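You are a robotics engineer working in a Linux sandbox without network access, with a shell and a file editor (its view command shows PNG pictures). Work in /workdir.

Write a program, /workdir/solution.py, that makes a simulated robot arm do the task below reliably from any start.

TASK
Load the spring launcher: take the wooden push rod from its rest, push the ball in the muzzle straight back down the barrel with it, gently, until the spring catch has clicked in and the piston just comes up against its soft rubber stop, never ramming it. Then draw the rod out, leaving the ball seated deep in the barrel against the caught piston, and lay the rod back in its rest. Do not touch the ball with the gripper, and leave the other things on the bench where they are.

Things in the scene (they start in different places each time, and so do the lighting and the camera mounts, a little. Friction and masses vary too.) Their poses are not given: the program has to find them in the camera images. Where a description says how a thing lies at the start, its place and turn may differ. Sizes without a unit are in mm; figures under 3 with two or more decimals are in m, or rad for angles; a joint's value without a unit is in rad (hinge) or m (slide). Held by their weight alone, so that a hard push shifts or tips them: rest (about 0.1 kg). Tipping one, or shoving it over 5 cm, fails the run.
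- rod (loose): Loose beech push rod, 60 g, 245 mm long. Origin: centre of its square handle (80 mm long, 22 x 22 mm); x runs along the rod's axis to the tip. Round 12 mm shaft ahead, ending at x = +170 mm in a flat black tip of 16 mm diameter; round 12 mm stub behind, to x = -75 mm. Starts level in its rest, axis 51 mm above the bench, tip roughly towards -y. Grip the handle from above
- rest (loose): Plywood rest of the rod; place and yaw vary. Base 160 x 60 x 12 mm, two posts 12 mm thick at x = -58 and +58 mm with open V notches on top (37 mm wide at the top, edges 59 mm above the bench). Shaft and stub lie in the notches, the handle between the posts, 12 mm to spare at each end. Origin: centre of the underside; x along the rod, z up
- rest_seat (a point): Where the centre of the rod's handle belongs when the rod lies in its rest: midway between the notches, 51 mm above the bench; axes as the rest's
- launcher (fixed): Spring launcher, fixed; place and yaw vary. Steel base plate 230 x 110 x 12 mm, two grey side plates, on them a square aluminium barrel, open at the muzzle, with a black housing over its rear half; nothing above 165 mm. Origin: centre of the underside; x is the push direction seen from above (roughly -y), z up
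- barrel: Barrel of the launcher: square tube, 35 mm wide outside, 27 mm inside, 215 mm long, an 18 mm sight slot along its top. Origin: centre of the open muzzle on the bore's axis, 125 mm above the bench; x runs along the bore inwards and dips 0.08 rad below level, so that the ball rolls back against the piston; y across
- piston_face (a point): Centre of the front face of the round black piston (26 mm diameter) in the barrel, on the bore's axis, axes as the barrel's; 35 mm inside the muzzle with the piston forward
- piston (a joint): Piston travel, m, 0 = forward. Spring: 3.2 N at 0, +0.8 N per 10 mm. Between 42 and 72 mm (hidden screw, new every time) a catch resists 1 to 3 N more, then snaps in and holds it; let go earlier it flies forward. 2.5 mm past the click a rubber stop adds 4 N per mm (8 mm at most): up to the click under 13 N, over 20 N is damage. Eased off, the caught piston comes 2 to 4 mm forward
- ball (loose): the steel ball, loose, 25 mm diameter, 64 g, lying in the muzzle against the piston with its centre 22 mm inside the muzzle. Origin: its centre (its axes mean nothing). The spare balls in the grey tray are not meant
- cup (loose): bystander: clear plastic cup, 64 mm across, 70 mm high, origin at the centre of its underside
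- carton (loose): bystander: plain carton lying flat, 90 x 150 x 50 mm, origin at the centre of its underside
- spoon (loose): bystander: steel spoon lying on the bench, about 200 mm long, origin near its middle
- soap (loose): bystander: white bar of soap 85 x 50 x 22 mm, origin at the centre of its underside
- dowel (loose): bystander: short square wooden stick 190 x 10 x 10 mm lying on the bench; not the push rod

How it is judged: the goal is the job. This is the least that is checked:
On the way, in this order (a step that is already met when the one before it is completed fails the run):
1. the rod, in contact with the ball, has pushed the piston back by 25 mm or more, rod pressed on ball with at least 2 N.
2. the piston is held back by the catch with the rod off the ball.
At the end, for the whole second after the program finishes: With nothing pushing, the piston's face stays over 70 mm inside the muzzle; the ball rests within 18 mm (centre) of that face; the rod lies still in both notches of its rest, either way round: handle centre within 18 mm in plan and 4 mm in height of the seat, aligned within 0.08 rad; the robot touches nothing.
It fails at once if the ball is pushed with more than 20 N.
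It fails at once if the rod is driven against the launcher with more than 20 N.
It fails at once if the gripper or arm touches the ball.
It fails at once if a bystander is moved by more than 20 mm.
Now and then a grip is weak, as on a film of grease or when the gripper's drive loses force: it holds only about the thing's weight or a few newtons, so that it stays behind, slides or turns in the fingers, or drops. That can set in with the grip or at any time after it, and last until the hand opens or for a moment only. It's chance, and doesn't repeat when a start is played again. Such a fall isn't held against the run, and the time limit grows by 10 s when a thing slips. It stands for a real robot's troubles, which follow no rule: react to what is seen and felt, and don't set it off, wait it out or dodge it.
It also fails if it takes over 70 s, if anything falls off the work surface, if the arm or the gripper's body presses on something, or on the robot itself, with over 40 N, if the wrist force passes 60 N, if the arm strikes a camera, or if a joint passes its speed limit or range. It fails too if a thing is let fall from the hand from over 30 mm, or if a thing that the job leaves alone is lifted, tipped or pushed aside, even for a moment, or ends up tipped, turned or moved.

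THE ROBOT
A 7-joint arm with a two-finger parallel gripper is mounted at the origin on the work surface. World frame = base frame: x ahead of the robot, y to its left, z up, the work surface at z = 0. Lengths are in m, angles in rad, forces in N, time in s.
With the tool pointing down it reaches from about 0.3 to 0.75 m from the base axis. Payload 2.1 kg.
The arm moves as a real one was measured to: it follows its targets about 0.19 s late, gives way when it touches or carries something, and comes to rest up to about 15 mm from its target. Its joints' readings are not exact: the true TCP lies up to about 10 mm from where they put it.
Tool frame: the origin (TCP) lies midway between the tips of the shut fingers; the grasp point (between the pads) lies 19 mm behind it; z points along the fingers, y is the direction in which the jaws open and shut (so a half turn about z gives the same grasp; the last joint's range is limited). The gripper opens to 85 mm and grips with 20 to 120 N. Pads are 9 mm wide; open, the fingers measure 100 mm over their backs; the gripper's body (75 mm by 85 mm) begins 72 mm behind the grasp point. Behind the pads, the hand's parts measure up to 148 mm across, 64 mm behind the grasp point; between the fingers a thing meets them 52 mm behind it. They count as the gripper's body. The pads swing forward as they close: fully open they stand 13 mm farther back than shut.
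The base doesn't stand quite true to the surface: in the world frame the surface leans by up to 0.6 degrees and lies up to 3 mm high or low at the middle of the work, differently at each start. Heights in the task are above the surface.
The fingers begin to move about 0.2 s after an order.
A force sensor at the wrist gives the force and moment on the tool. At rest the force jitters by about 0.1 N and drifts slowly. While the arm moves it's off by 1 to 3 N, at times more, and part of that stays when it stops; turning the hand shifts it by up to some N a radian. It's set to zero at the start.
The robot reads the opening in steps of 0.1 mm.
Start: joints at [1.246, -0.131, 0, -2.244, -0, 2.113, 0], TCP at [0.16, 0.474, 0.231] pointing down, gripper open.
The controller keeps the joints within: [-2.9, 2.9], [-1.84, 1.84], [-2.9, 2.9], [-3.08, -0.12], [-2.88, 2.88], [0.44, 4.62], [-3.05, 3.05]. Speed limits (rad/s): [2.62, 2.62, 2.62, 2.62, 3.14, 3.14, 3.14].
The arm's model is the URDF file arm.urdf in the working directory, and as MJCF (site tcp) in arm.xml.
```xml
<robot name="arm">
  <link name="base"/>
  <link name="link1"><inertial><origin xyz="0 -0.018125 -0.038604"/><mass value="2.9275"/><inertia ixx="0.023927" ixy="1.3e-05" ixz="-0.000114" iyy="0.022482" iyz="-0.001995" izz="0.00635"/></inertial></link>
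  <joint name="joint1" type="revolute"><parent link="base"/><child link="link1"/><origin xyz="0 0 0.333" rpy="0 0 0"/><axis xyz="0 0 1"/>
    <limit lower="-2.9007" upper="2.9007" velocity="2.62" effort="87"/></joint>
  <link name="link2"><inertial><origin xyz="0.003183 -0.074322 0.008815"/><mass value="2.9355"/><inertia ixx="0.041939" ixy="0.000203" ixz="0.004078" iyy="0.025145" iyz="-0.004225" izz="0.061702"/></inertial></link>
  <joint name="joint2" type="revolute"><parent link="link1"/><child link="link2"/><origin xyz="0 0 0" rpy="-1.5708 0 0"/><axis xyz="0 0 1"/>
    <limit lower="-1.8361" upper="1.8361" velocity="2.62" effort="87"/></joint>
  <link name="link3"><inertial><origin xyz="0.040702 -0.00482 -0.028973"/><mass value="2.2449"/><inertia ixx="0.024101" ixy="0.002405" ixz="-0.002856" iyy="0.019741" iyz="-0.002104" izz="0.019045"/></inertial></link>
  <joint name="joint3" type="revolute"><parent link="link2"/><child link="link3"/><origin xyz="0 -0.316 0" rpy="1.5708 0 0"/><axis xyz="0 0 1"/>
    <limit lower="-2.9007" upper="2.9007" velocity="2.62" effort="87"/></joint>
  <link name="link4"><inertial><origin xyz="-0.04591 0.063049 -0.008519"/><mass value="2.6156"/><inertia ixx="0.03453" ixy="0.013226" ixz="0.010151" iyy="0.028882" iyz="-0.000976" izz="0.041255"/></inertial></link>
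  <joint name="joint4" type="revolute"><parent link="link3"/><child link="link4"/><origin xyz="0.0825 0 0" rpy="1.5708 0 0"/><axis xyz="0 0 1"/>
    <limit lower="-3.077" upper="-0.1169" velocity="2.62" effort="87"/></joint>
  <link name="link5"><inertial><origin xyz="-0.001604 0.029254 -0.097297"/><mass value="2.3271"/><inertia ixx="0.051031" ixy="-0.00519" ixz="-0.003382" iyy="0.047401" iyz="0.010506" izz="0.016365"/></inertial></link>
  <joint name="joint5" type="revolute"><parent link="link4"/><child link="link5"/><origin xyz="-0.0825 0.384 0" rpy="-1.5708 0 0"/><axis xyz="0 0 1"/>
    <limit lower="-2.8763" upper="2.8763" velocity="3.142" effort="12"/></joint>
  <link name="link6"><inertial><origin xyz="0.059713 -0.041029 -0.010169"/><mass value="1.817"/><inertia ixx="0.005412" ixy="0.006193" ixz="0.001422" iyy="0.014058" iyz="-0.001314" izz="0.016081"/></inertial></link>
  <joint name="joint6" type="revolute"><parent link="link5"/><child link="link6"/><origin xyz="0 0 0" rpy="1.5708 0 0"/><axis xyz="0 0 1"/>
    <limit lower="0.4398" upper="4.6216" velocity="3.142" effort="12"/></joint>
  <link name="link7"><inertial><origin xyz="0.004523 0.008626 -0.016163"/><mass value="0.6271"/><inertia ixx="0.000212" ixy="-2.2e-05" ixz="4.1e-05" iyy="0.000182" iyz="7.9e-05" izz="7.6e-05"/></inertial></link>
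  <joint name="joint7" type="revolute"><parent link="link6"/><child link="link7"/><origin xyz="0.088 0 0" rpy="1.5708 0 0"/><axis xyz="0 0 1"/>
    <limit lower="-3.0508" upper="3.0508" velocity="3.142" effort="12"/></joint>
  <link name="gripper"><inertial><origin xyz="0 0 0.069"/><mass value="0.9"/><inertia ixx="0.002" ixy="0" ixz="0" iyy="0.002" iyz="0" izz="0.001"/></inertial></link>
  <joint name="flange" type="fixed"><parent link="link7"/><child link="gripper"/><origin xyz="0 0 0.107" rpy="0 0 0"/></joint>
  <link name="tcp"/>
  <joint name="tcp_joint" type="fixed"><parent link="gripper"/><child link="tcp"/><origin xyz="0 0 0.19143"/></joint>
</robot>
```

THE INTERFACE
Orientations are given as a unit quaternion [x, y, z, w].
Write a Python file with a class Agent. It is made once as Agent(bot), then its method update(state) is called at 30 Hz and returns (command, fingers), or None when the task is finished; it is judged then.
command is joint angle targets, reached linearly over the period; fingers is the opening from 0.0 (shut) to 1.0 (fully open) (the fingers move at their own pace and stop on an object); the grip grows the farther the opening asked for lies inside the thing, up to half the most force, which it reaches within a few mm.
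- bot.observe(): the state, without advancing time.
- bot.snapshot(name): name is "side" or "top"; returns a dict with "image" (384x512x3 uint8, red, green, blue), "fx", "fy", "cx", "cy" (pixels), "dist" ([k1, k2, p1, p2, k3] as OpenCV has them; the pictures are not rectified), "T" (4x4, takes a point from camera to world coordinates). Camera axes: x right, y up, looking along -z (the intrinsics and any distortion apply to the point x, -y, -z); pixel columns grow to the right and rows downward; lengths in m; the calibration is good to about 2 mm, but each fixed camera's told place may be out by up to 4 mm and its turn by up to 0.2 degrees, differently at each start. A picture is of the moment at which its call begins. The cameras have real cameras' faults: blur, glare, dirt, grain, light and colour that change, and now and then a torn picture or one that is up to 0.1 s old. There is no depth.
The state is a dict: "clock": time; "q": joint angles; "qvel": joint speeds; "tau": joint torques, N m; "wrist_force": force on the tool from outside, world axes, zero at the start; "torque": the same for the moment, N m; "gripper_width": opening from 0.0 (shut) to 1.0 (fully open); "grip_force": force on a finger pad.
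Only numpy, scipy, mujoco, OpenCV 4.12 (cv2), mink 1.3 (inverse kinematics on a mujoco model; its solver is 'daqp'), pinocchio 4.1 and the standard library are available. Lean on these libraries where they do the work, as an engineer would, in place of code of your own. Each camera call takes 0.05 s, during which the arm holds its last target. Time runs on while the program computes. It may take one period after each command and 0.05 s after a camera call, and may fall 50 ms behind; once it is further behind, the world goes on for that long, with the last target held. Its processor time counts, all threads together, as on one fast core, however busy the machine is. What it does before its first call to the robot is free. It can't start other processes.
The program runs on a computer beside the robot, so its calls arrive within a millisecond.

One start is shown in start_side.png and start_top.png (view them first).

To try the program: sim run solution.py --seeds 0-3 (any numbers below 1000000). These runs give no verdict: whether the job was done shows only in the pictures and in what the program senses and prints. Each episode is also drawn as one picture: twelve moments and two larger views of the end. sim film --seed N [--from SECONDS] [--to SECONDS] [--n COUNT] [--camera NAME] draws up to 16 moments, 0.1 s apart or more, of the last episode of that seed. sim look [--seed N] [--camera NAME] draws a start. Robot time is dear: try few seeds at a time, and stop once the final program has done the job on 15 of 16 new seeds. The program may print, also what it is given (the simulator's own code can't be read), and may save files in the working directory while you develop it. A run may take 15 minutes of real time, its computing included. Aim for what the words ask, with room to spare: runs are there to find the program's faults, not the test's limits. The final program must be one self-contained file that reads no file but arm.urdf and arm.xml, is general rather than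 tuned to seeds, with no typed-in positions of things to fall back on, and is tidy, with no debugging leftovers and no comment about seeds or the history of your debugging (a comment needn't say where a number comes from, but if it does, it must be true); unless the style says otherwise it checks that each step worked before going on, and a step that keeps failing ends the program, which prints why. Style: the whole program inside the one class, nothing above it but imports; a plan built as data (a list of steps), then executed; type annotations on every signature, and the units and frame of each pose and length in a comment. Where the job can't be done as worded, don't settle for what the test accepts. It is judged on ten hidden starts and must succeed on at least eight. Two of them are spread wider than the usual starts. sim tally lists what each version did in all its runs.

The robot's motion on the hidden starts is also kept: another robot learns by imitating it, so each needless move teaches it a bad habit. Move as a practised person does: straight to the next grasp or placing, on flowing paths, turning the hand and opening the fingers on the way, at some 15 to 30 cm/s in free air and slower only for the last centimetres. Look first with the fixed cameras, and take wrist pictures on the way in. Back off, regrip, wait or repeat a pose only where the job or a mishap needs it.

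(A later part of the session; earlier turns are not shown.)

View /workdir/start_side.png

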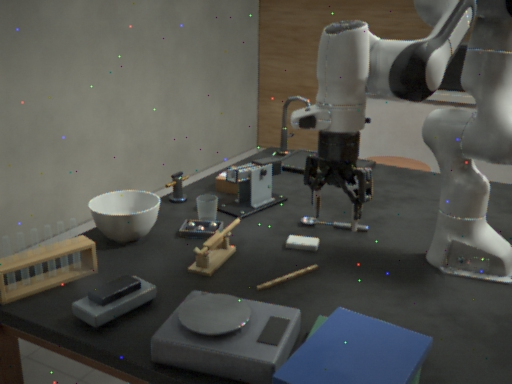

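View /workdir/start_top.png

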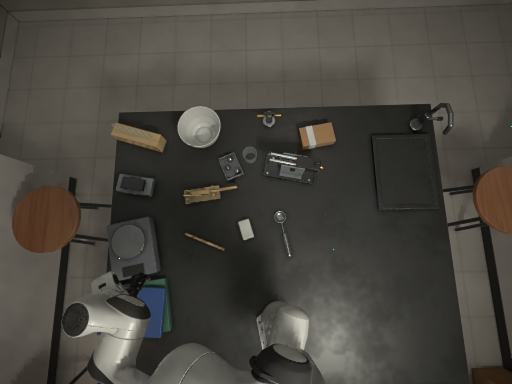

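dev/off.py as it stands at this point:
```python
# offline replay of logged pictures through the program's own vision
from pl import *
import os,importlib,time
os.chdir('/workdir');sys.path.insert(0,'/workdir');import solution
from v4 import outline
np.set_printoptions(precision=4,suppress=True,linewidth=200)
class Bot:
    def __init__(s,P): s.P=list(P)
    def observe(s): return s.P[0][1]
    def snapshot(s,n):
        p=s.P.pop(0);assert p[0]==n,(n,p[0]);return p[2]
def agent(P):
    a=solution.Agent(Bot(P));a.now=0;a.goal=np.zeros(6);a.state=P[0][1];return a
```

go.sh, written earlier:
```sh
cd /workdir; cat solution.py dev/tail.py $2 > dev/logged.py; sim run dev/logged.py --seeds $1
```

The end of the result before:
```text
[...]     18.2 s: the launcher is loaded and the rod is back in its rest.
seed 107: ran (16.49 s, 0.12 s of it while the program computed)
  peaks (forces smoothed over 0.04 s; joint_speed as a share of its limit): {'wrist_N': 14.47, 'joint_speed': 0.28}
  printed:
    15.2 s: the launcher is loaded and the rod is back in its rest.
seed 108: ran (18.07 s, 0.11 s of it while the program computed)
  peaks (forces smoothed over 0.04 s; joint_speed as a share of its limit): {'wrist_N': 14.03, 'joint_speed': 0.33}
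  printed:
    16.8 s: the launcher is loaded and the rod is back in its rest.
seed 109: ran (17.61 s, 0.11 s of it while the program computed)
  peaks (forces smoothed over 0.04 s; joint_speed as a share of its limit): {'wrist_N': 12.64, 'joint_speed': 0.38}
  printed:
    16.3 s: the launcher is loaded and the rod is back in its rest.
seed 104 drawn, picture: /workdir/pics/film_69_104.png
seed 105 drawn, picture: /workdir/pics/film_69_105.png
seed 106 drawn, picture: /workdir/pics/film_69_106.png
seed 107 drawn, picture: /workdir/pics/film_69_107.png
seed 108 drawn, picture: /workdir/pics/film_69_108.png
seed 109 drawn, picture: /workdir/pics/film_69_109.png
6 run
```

```bash
cd /workdir && sim film --seed 104 --from 3 --to 12 --n 16 --camera side; sim film --seed 106 --from 3.3 --to 9.3 --n 16 --camera side
```

```text
picture: /workdir/pics/part_3_104.png
picture: /workdir/pics/part_4_106.png
```

View /workdir/pics/part_3_104.png

View /workdir/pics/part_4_106.png

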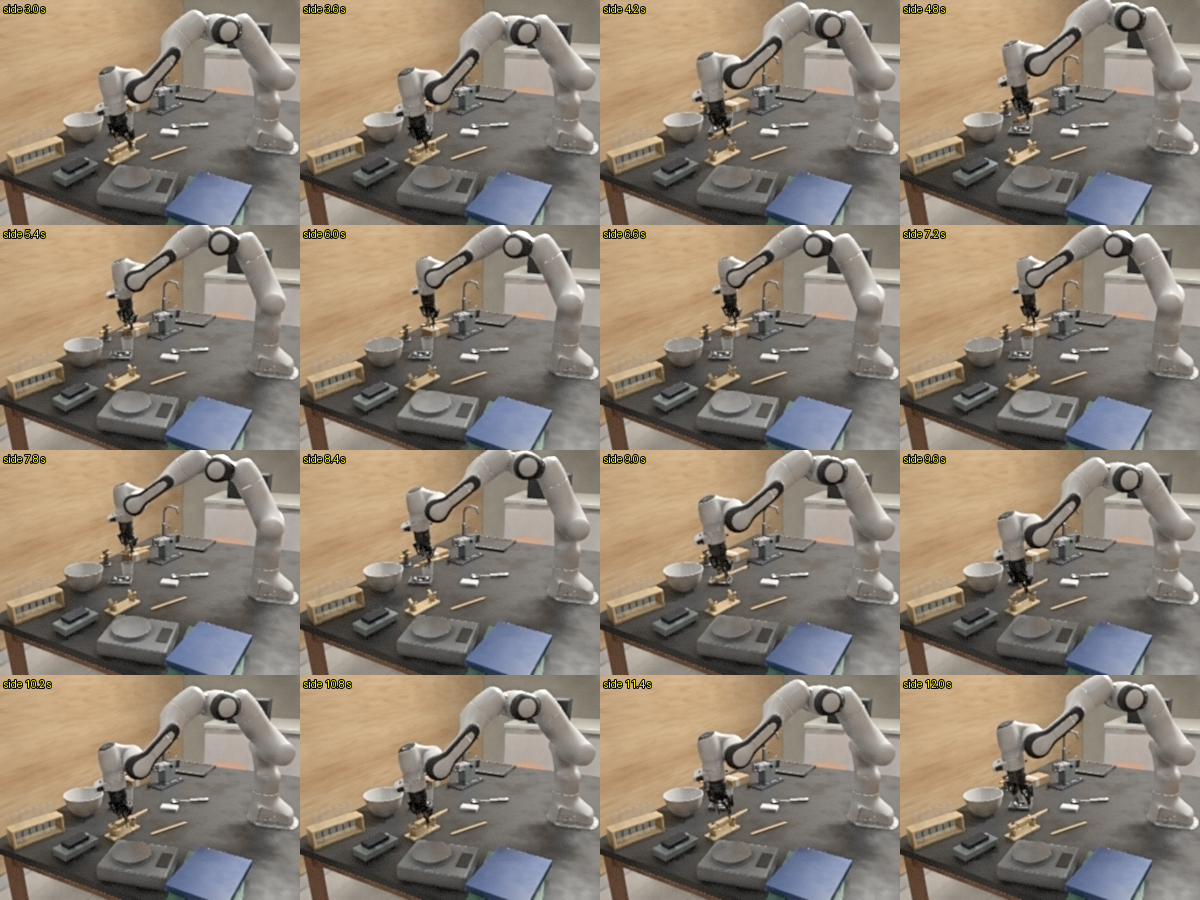

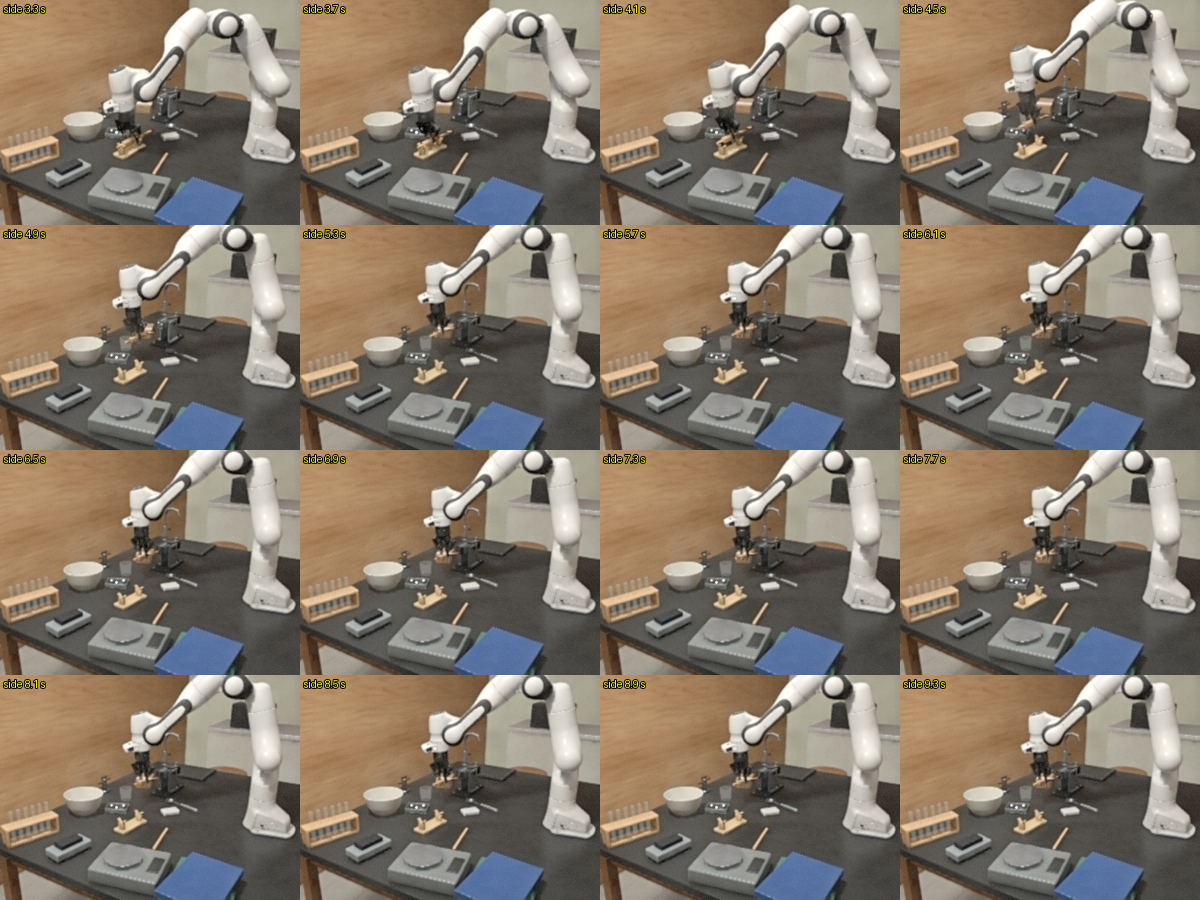

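```bash
cd /workdir && bash dev/go.sh 104-104; bash dev/go.sh 106-106
```

```text
seed 104: ran (18.8 s, 0.1 s of it while the program computed)
  peaks (forces smoothed over 0.04 s; joint_speed as a share of its limit): {'wrist_N': 12.31, 'joint_speed': 0.25}
  printed:
      0.0 locate [ 0.504  0.417 -1.763]
      1.4 locate [ 0.615 -0.237 -1.78 ]
      3.0 feel_down (False, np.float64(0.0559))
      6.7 measure_grip (True, False, [-0.0157, -0.0005, 0.0039, -0.0006, 0.1997, -0.0001], 'hand', [-0.008, -0.001, 0.0], 'side', [-0.3, 0.1])
      11.3 push touch 12.0 depth 71.3 force 12.0 side [ 0.3 -0.4]
      12.1 ease_off force -0.6
      16.0 feel_down (True, np.float64(0.0503))
      seat [ 0.0015 -0.0034  0.     -0.0008  0.      0.    ]
    17.5 s: the launcher is loaded and the rod is back in its rest.
    log 41
seed 104 drawn, picture: /workdir/pics/film_70_104.png
1 run
seed 106: ran (16.74 s, 0.14 s of it while the program computed)
  peaks (forces smoothed over 0.04 s; joint_speed as a share of its limit): {'wrist_N': 12.55, 'joint_speed': 0.21}
  printed:
      0.0 locate [ 0.504  0.318 -1.712]
      1.4 locate [ 0.566 -0.181 -1.591]
      3.1 feel_down (False, np.float64(0.0558))
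    GRIP weak 3.82 22.8
    GRIP ends 3.92 61.5
      6.0 measure_grip (True, True, [-0.0094, 0.0016, 0.0047, -0.0004, 0.2686, 0.0], 'hand', [-0.004, -0.003, 0.0], 'side', [-1.0, -1.0])
      10.5 push touch 14.8 depth 67.6 force 11.9 side [0.1 0. ]
      11.4 ease_off force -0.5
      14.0 feel_down (True, np.float64(0.0535))
      seat [-0.0045  0.      0.     -0.0111  0.      0.    ]
    15.4 s: the launcher is loaded and the rod is back in its rest.
    log 42
seed 106 drawn, picture: /workdir/pics/film_71_106.png
1 run
```

```bash
cd /workdir && sim run solution.py --seeds 110-115; md5sum solution.py
```

```text
seed 110: ran (18.06 s, 0.12 s of it while the program computed)
  peaks (forces smoothed over 0.04 s; joint_speed as a share of its limit): {'wrist_N': 13.35, 'joint_speed': 0.26}
  printed:
    16.8 s: the launcher is loaded and the rod is back in its rest.
seed 111: ran (16.92 s, 0.12 s of it while the program computed)
  peaks (forces smoothed over 0.04 s; joint_speed as a share of its limit): {'wrist_N': 14.22, 'joint_speed': 0.25}
  printed:
    15.6 s: the launcher is loaded and the rod is back in its rest.
seed 112: ran (16.9 s, 0.1 s of it while the program computed)
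  peaks (forces smoothed over 0.04 s; joint_speed as a share of its limit): {'wrist_N': 12.67, 'joint_speed': 0.37}
  printed:
    15.6 s: the launcher is loaded and the rod is back in its rest.
seed 113: ran (17.12 s, 0.12 s of it while the program computed)
  peaks (forces smoothed over 0.04 s; joint_speed as a share of its limit): {'wrist_N': 12.25, 'joint_speed': 0.24}
  printed:
    15.8 s: the launcher is loaded and the rod is back in its rest.
seed 114: ran (17.68 s, 0.18 s of it while the program computed)
  peaks (forces smoothed over 0.04 s; joint_speed as a share of its limit): {'wrist_N': 13.19, 'joint_speed': 0.27}
  printed:
    16.4 s: the launcher is loaded and the rod is back in its rest.
seed 115: ran (17.09 s, 0.29 s of it while the program computed)
  peaks (forces smoothed over 0.04 s; joint_speed as a share of its limit): {'wrist_N': 12.48, 'joint_speed': 0.3}
  printed:
    15.8 s: the launcher is loaded and the rod is back in its rest.
seed 110 drawn, picture: /workdir/pics/film_77_110.png
seed 111 drawn, picture: /workdir/pics/film_77_111.png
seed 112 drawn, picture: /workdir/pics/film_77_112.png
seed 113 drawn, picture: /workdir/pics/film_77_113.png
seed 114 drawn, picture: /workdir/pics/film_77_114.png
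seed 115 drawn, picture: /workdir/pics/film_77_115.png
6 run
5420bd3b93e81dbd104aaf07769c9cc5  solution.py
```

```bash
cd /workdir && python - <<'E'
import cv2,numpy as np
F=[f'pics/film_{63 if s<104 else 69 if s<110 else 77}_{s}.png' for s in range(100,116)]
side=[];top=[]
for s,f in zip(range(100,116),F):
    im=cv2.imread(f)
    a=cv2.resize(im[75:215,30:240],(300,200),interpolation=cv2.INTER_CUBIC);b=cv2.resize(im[825:1105,660:1080],(300,200),interpolation=cv2.INTER_AREA)
    t=np.hstack([a,b]);cv2.putText(t,f'{s} start | end',(4,16),0,.5,(0,255,255),1);side.append(t)
    t=cv2.resize(im[815:995,170:430],None,fx=1.8,fy=1.8,interpolation=cv2.INTER_CUBIC);cv2.putText(t,str(s),(4,16),0,.6,(0,255,255),2);top.append(t)
cv2.imwrite('dev/a.png',np.vstack([np.hstack(side[i:i+2]) for i in range(0,16,2)]))
cv2.imwrite('dev/b.png',np.vstack([np.hstack(top[i:i+4]) for i in range(0,16,4)]))
E
sim tally | tail -15
```

View /workdir/dev/a.png

View /workdir/dev/b.png

```text
versions 1-10: 35 runs
version 11, dev/inj_15.py: 1 runs, on seeds 15; peak wrist force 28 N, highest fall 0 mm, largest shift of a thing to be left alone 4 mm
version 12, dev/inj_16.py: 1 runs, on seeds 16; peak wrist force 20 N, highest fall 48 mm, largest shift of a thing to be left alone 0 mm
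version 13, dev/inj_17.py: 1 runs, on seeds 17; peak wrist force 13 N, highest fall 0 mm, largest shift of a thing to be left alone 0 mm
version 14, dev/inj_15.py: 1 runs, on seeds 15; peak wrist force 19 N, highest fall 0 mm, largest shift of a thing to be left alone 0 mm
version 15, dev/logged.py: 12 runs, on seeds 18-29; peak wrist force 69 N, highest fall 1 mm, largest shift of a thing to be left alone 67 mm
version 16, dev/logged.py: 4 runs, on seeds 28-31; peak wrist force 14 N, highest fall 0 mm, largest shift of a thing to be left alone 72 mm
version 17, dev/inj_32.py: 1 runs, on seeds 32; peak wrist force 14 N, highest fall 0 mm, largest shift of a thing to be left alone 0 mm
version 18, dev/inj_33.py: 1 runs, on seeds 33; peak wrist force 13 N, highest fall 80 mm, largest shift of a thing to be left alone 0 mm
version 19, dev/inj_35.py: 1 runs, on seeds 35; peak wrist force 12 N, highest fall 0 mm, largest shift of a thing to be left alone 0 mm
version 20, dev/inj_34.py: 1 runs, on seeds 34; peak wrist force 12 N, highest fall 0 mm, largest shift of a thing to be left alone 0 mm
version 21, solution.py as it stands: 16 runs, on seeds 100-115; peak wrist force 14 N, highest fall 0 mm, largest shift of a thing to be left alone 0 mm
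version 22, dev/logged.py: 2 runs, on seeds 104,106; peak wrist force 13 N, highest fall 0 mm, largest shift of a thing to be left alone 0 mm
```

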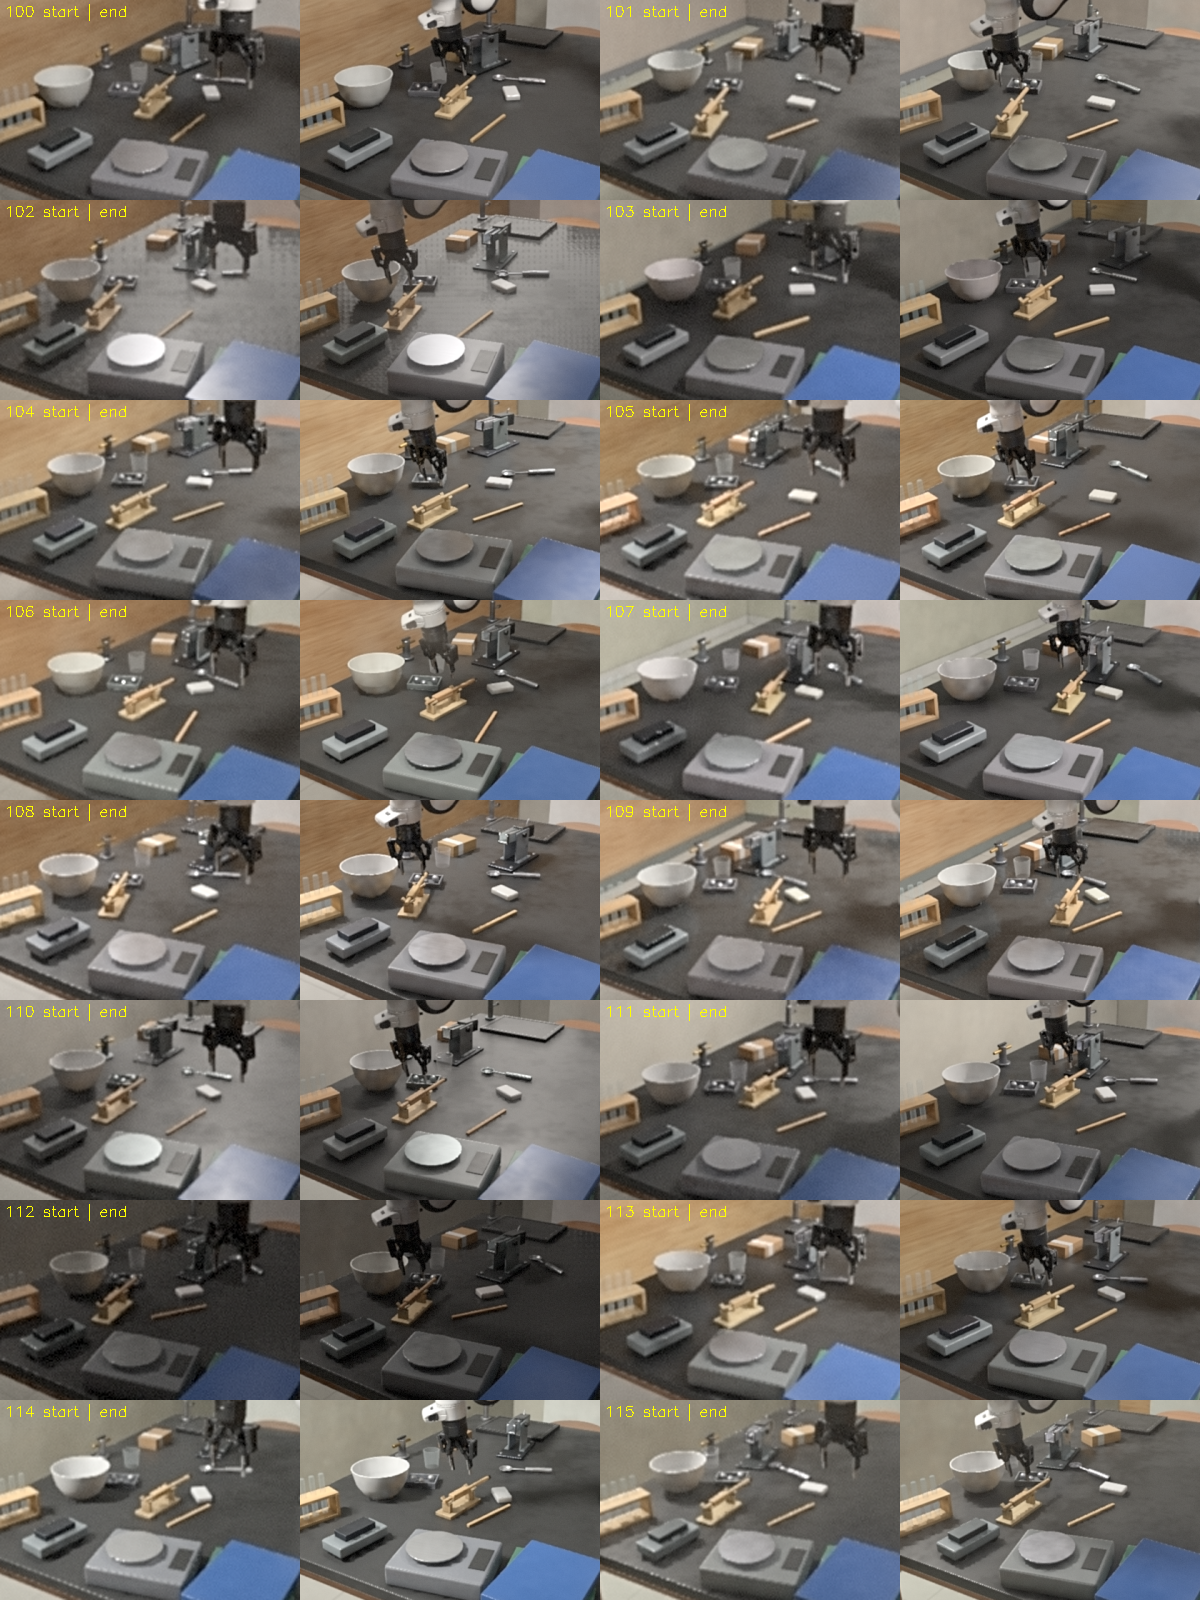

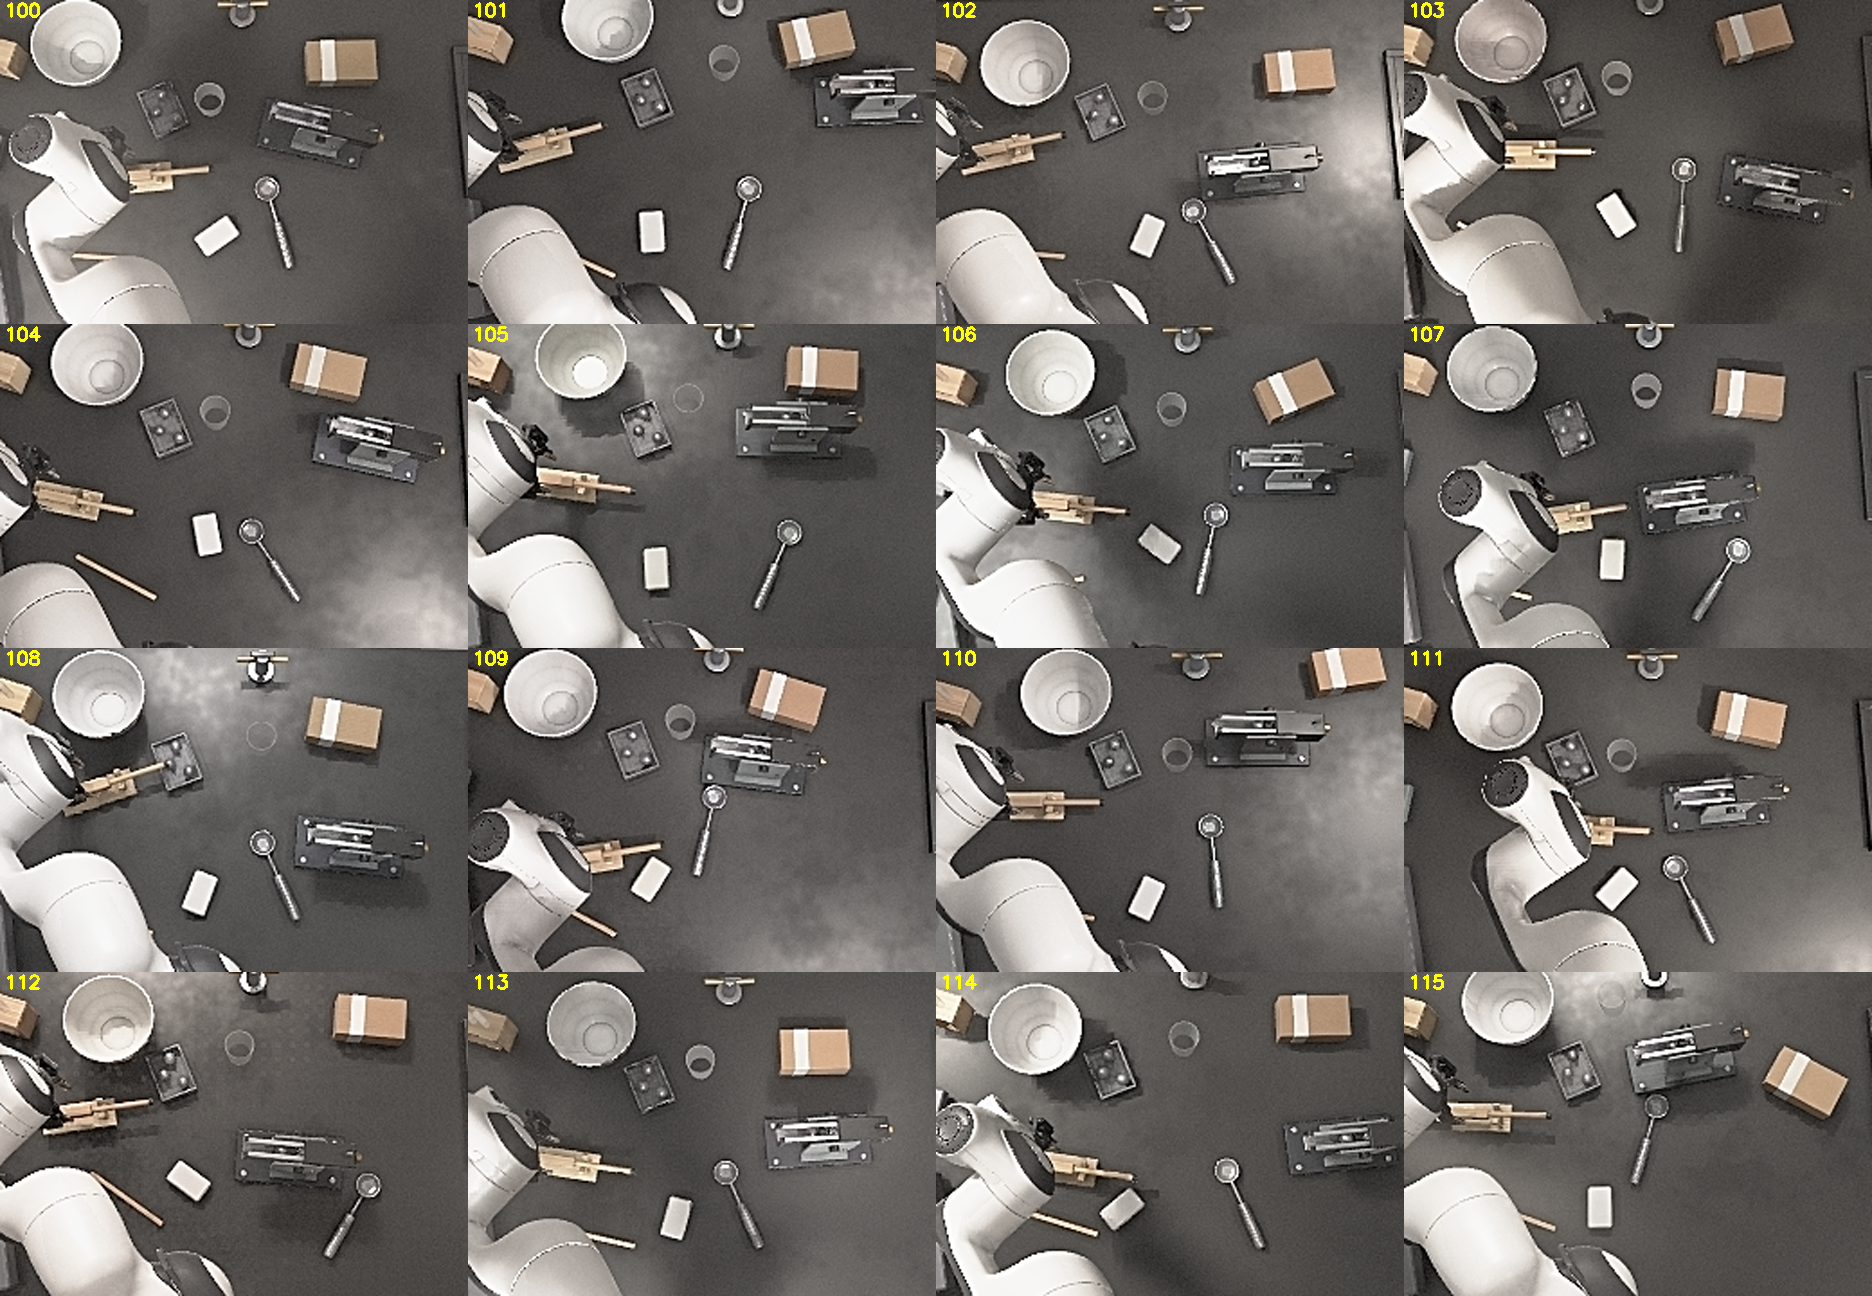

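```bash
cd /workdir && ls -t pics | grep -E '_(28|29|30|31)\.png'; sim tally --help 2>&1 | head; cd dev; python - <<'E'
import pickle,numpy as np,cv2
rows=[]
for k in (32,33,34,35,36):
    log,pics,v=pickle.load(open('runs/%03d.pkl'%k,'rb'))
    T=[p for p in pics if p[0]=='top'];print(k,len(log),v['rest'][:2,3].round(3),np.arctan2(v['rest'][1,0],v['rest'][0,0]).round(2),v['launcher'][:2,3].round(3),[round(p[1]['clock'],1) for p in T])
    rows.append(np.hstack([cv2.resize(p[2]['image'][90:290,90:440],None,fx=1.5,fy=1.5) for p in (T[0],T[-3],T[-1])]))
cv2.imwrite('a.png',np.vstack(rows)[...,::-1])
E
```

View /workdir/dev/a.png

```text
film_55_31.png
film_55_30.png
film_55_29.png
film_55_28.png
part_2_28.png
film_51_29.png
film_51_28.png
usage: sim tally [-h] [program]

positional arguments:
  program

options:
  -h, --help  show this help message and exit
32 466 [0.467 0.248] -1.57 [ 0.682 -0.041] [0.0, 0.1, 0.1, 2.8, 6.0, 6.0, 16.3, 16.4]
33 459 [0.467 0.248] -1.57 [ 0.682 -0.041] [0.0, 0.1, 0.1, 2.9, 6.0, 6.1, 16.0, 16.0]
34 440 [0.537 0.385] -1.63 [ 0.636 -0.098] [0.0, 0.1, 0.1, 2.9, 5.8, 5.8, 15.3, 15.4]
35 449 [0.471 0.387] -1.52 [ 0.658 -0.084] [0.0, 0.1, 0.1, 2.7, 5.7, 5.7, 15.8, 15.8]
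36 498 [0.557 0.376] -1.24 [ 0.689 -0.029] [0.0, 0.1, 0.1, 3.0, 6.0, 6.1, 17.3, 17.4]
```

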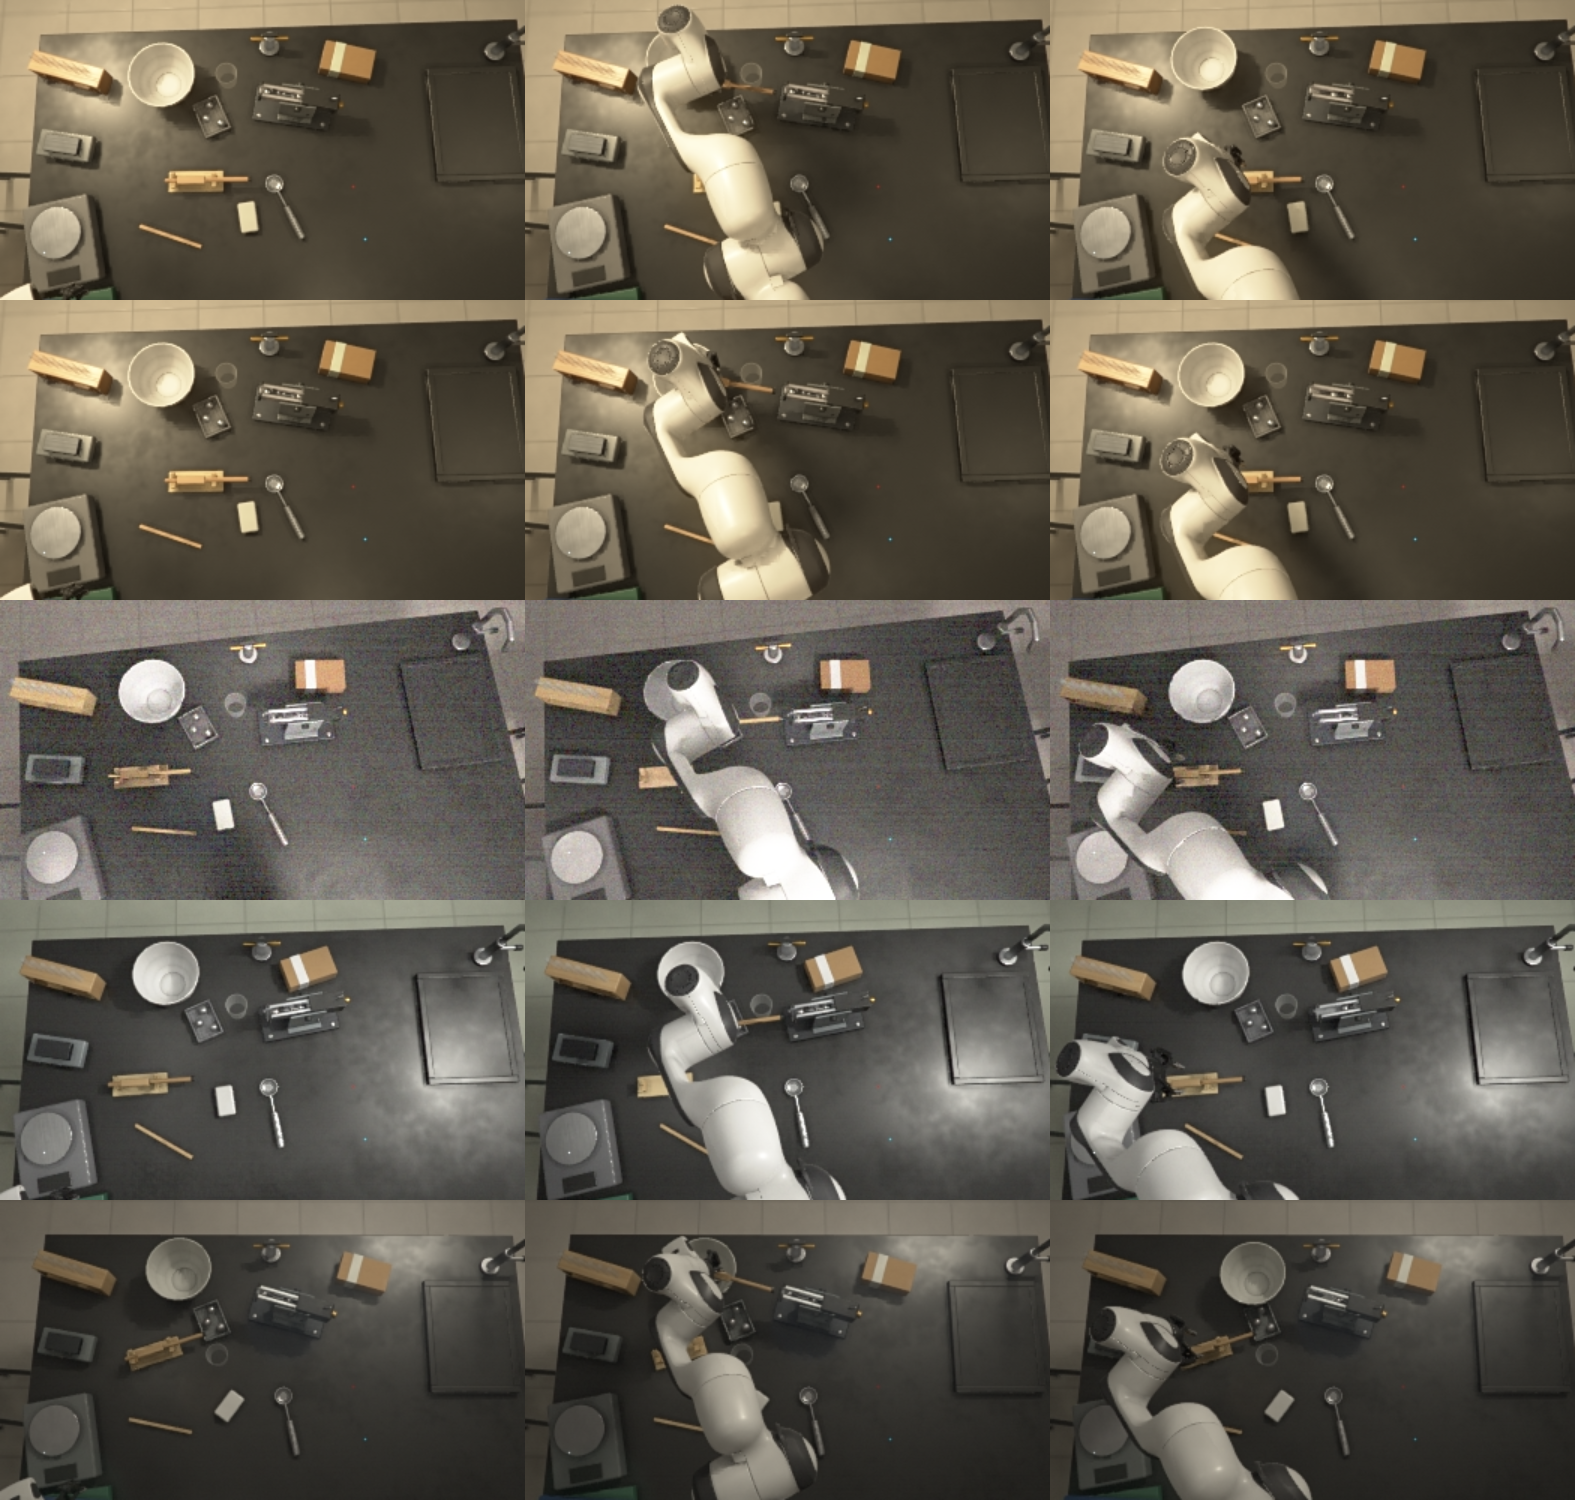

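```bash
cd /workdir && sim film --seed 31 --from 4.5 --to 14.5 --n 12 --camera side; cd dev; cat > t8.py <<'E'
from off import *
L,P,V=pickle.load(open('/workdir/dev/runs/036.pkl','rb'))
a=agent(P);a.hand_shift=V['hand_shift']
for l in L[120:440:8]:
    h=a.hand_at(l['q']);print(round(l['clock'],1),a.vector(h).round(3),'tcp',(h@a.tool_in_hand)[:3,3].round(3),l['wrist_force'].round(1),l['torque'].round(2))
S=[p for p in P if p[0]=='side']
cv2.imwrite('/workdir/dev/a.png',np.hstack([cv2.resize(np.mean([q[2]['image'] for q in S[i:i+2]],0).astype(np.uint8)[110:270,70:290],None,fx=3,fy=3,interpolation=cv2.INTER_CUBIC) for i in (0,4,6)])[...,::-1])
E
python t8.py
```

View /workdir/dev/a.png

```text
picture: /workdir/pics/part_5_31.png
4.5 [ 0.573  0.362  0.118 -1.272 -0.196  0.027] tcp [0.575 0.359 0.1  ] [-1.3  1.5  1.4] [0.25 0.15 0.01]
4.8 [ 0.615  0.338  0.137 -1.418 -0.173  0.11 ] tcp [0.618 0.335 0.118] [ 0.6  3.2 -0.3] [0.18 0.22 0.02]
5.1 [ 0.678  0.304  0.14  -1.627 -0.144  0.242] tcp [0.683 0.301 0.122] [-0.6  1.5  1.3] [0.17 0.31 0.02]
5.3 [ 0.735  0.275  0.14  -1.813 -0.118  0.357] tcp [0.741 0.272 0.122] [-0.2  0.4  0.7] [0.24 0.39 0.05]
5.6 [ 0.762  0.255  0.139 -1.905 -0.104  0.414] tcp [0.769 0.251 0.122] [-0.6  0.9 -0.2] [0.3  0.41 0.04]
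5.9 [ 0.764  0.244  0.137 -1.914 -0.101  0.422] tcp [0.771 0.239 0.12 ] [-1.9  0.6 -0.4] [0.3  0.48 0.04]
6.4 [ 0.761  0.237  0.138 -1.915 -0.1    0.421] tcp [0.768 0.232 0.121] [-1.1  1.  -0.4] [0.29 0.48 0.05]
6.6 [ 0.761  0.233  0.138 -1.92  -0.115  0.428] tcp [0.768 0.229 0.121] [-0.2  0.1 -0.4] [0.32 0.48 0.05]
6.9 [ 0.757  0.225  0.142 -1.95  -0.17   0.444] tcp [0.764 0.219 0.125] [-1.7  1.4  0.3] [0.42 0.46 0.05]
7.2 [ 0.757  0.218  0.14  -1.955 -0.181  0.446] tcp [0.763 0.212 0.123] [-1.2  1.8  0.2] [0.45 0.48 0.06]
7.4 [ 0.756  0.211  0.139 -1.954 -0.177  0.447] tcp [0.762 0.206 0.122] [-0.9  2.1 -0.8] [0.61 0.41 0.11]
7.7 [ 0.754  0.208  0.139 -1.953 -0.176  0.447] tcp [0.761 0.202 0.122] [-1.5  2.7 -0. ] [0.82 0.34 0.22]
8.0 [ 0.753  0.205  0.139 -1.954 -0.178  0.446] tcp [0.76  0.199 0.122] [-0.4  5.2  0.6] [1.46 0.12 0.53]
8.2 [ 0.753  0.2    0.139 -1.955 -0.178  0.447] tcp [0.759 0.194 0.122] [-0.   6.2 -0.1] [1.56 0.08 0.56]
8.5 [ 0.751  0.196  0.138 -1.954 -0.179  0.446] tcp [0.757 0.19  0.121] [-0.   5.7 -0.1] [1.66 0.07 0.62]
8.8 [ 0.749  0.19   0.138 -1.955 -0.178  0.446] tcp [0.756 0.184 0.121] [0.4 5.9 0. ] [1.77 0.06 0.63]
9.0 [ 0.748  0.185  0.137 -1.955 -0.179  0.446] tcp [0.754 0.179 0.12 ] [ 0.4  7.1 -0. ] [ 1.88 -0.    0.71]
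9.3 [ 0.746  0.179  0.137 -1.955 -0.179  0.447] tcp [0.753 0.173 0.12 ] [0.3 7.4 0. ] [ 2.   -0.02  0.74]
9.6 [ 0.745  0.173  0.136 -1.956 -0.179  0.447] tcp [0.751 0.167 0.119] [0.7 7.6 0.3] [ 2.08 -0.07  0.8 ]
9.8 [ 0.743  0.168  0.136 -1.956 -0.178  0.447] tcp [0.75  0.162 0.119] [0.1 8.4 0.8] [ 2.18 -0.11  0.87]
10.1 [ 0.742  0.162  0.135 -1.957 -0.178  0.447] tcp [0.748 0.156 0.118] [1.1 9.3 0.4] [ 2.31 -0.12  0.91]
10.4 [ 0.74   0.157  0.135 -1.958 -0.178  0.447] tcp [0.747 0.151 0.118] [0.5 9.  0. ] [ 2.44 -0.14  0.97]
10.6 [ 0.739  0.155  0.135 -1.955 -0.173  0.449] tcp [0.746 0.149 0.118] [ 1.2 11.2  0.4] [ 2.91 -0.26  1.19]
10.9 [ 0.738  0.15   0.134 -1.956 -0.177  0.446] tcp [0.744 0.145 0.117] [ 1.6 11.2 -0.3] [ 2.9  -0.27  1.18]
11.2 [ 0.737  0.147  0.134 -1.957 -0.179  0.446] tcp [0.743 0.141 0.117] [ 1.7 10.6  0.4] [ 2.77 -0.23  1.11]
11.4 [ 0.736  0.142  0.133 -1.957 -0.18   0.445] tcp [0.742 0.136 0.116] [ 1.7 11.2  0.8] [ 2.88 -0.22  1.11]
11.7 [ 0.735  0.136  0.133 -1.955 -0.179  0.446] tcp [0.741 0.13  0.116] [ 1.6 12.6  0.4] [ 3.22 -0.33  1.28]
12.0 [ 0.734  0.136  0.133 -1.952 -0.174  0.448] tcp [0.741 0.13  0.116] [ 1.9 14.3  0.3] [ 3.54 -0.47  1.5 ]
12.2 [ 0.734  0.137  0.134 -1.949 -0.173  0.448] tcp [0.74  0.131 0.117] [ 0.5 10.8  0.9] [ 2.75 -0.24  1.15]
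12.5 [ 0.734  0.14   0.136 -1.948 -0.176  0.449] tcp [0.741 0.134 0.119] [0.3 5.7 0.5] [1.69 0.06 0.62]
12.8 [ 0.735  0.142  0.136 -1.954 -0.189  0.445] tcp [0.741 0.136 0.119] [-1.1  1.4  0.6] [0.48 0.41 0.07]
13.0 [ 0.738  0.155  0.136 -1.952 -0.184  0.445] tcp [0.745 0.149 0.119] [-0.5  0.1  0.3] [0.43 0.48 0.04]
13.3 [ 0.744  0.177  0.137 -1.952 -0.182  0.445] tcp [0.75  0.171 0.12 ] [-1.2  0.7 -0.3] [0.39 0.46 0.02]
13.6 [ 0.756  0.216  0.141 -1.955 -0.18   0.446] tcp [0.762 0.21  0.124] [-1.4  1.1  0.2] [0.43 0.45 0.06]
13.8 [ 0.761  0.255  0.144 -1.946 -0.18   0.439] tcp [0.767 0.25  0.127] [-0.7  0.5  0. ] [0.51 0.38 0.09]
14.1 [ 0.736  0.277  0.142 -1.843 -0.198  0.374] tcp [0.741 0.272 0.125] [-1.4 -0.1  0.2] [0.33 0.36 0.05]
14.4 [ 0.678  0.307  0.144 -1.639 -0.224  0.252] tcp [0.683 0.302 0.126] [ 0.7  1.4 -1.9] [0.31 0.31 0.03]
14.6 [ 0.614  0.338  0.142 -1.418 -0.258  0.114] tcp [0.617 0.334 0.123] [-1.6  1.3 -0.2] [0.29 0.25 0.01]
14.9 [ 0.572  0.359  0.124 -1.272 -0.28   0.023] tcp [0.574 0.354 0.106] [-0.7  2.2 -1.5] [0.41 0.17 0.01]
15.2 [ 0.56   0.364  0.098 -1.234 -0.284 -0.004] tcp [0.561 0.359 0.08 ] [-0.9  1.5  0.2] [0.35 0.11 0.02]
```

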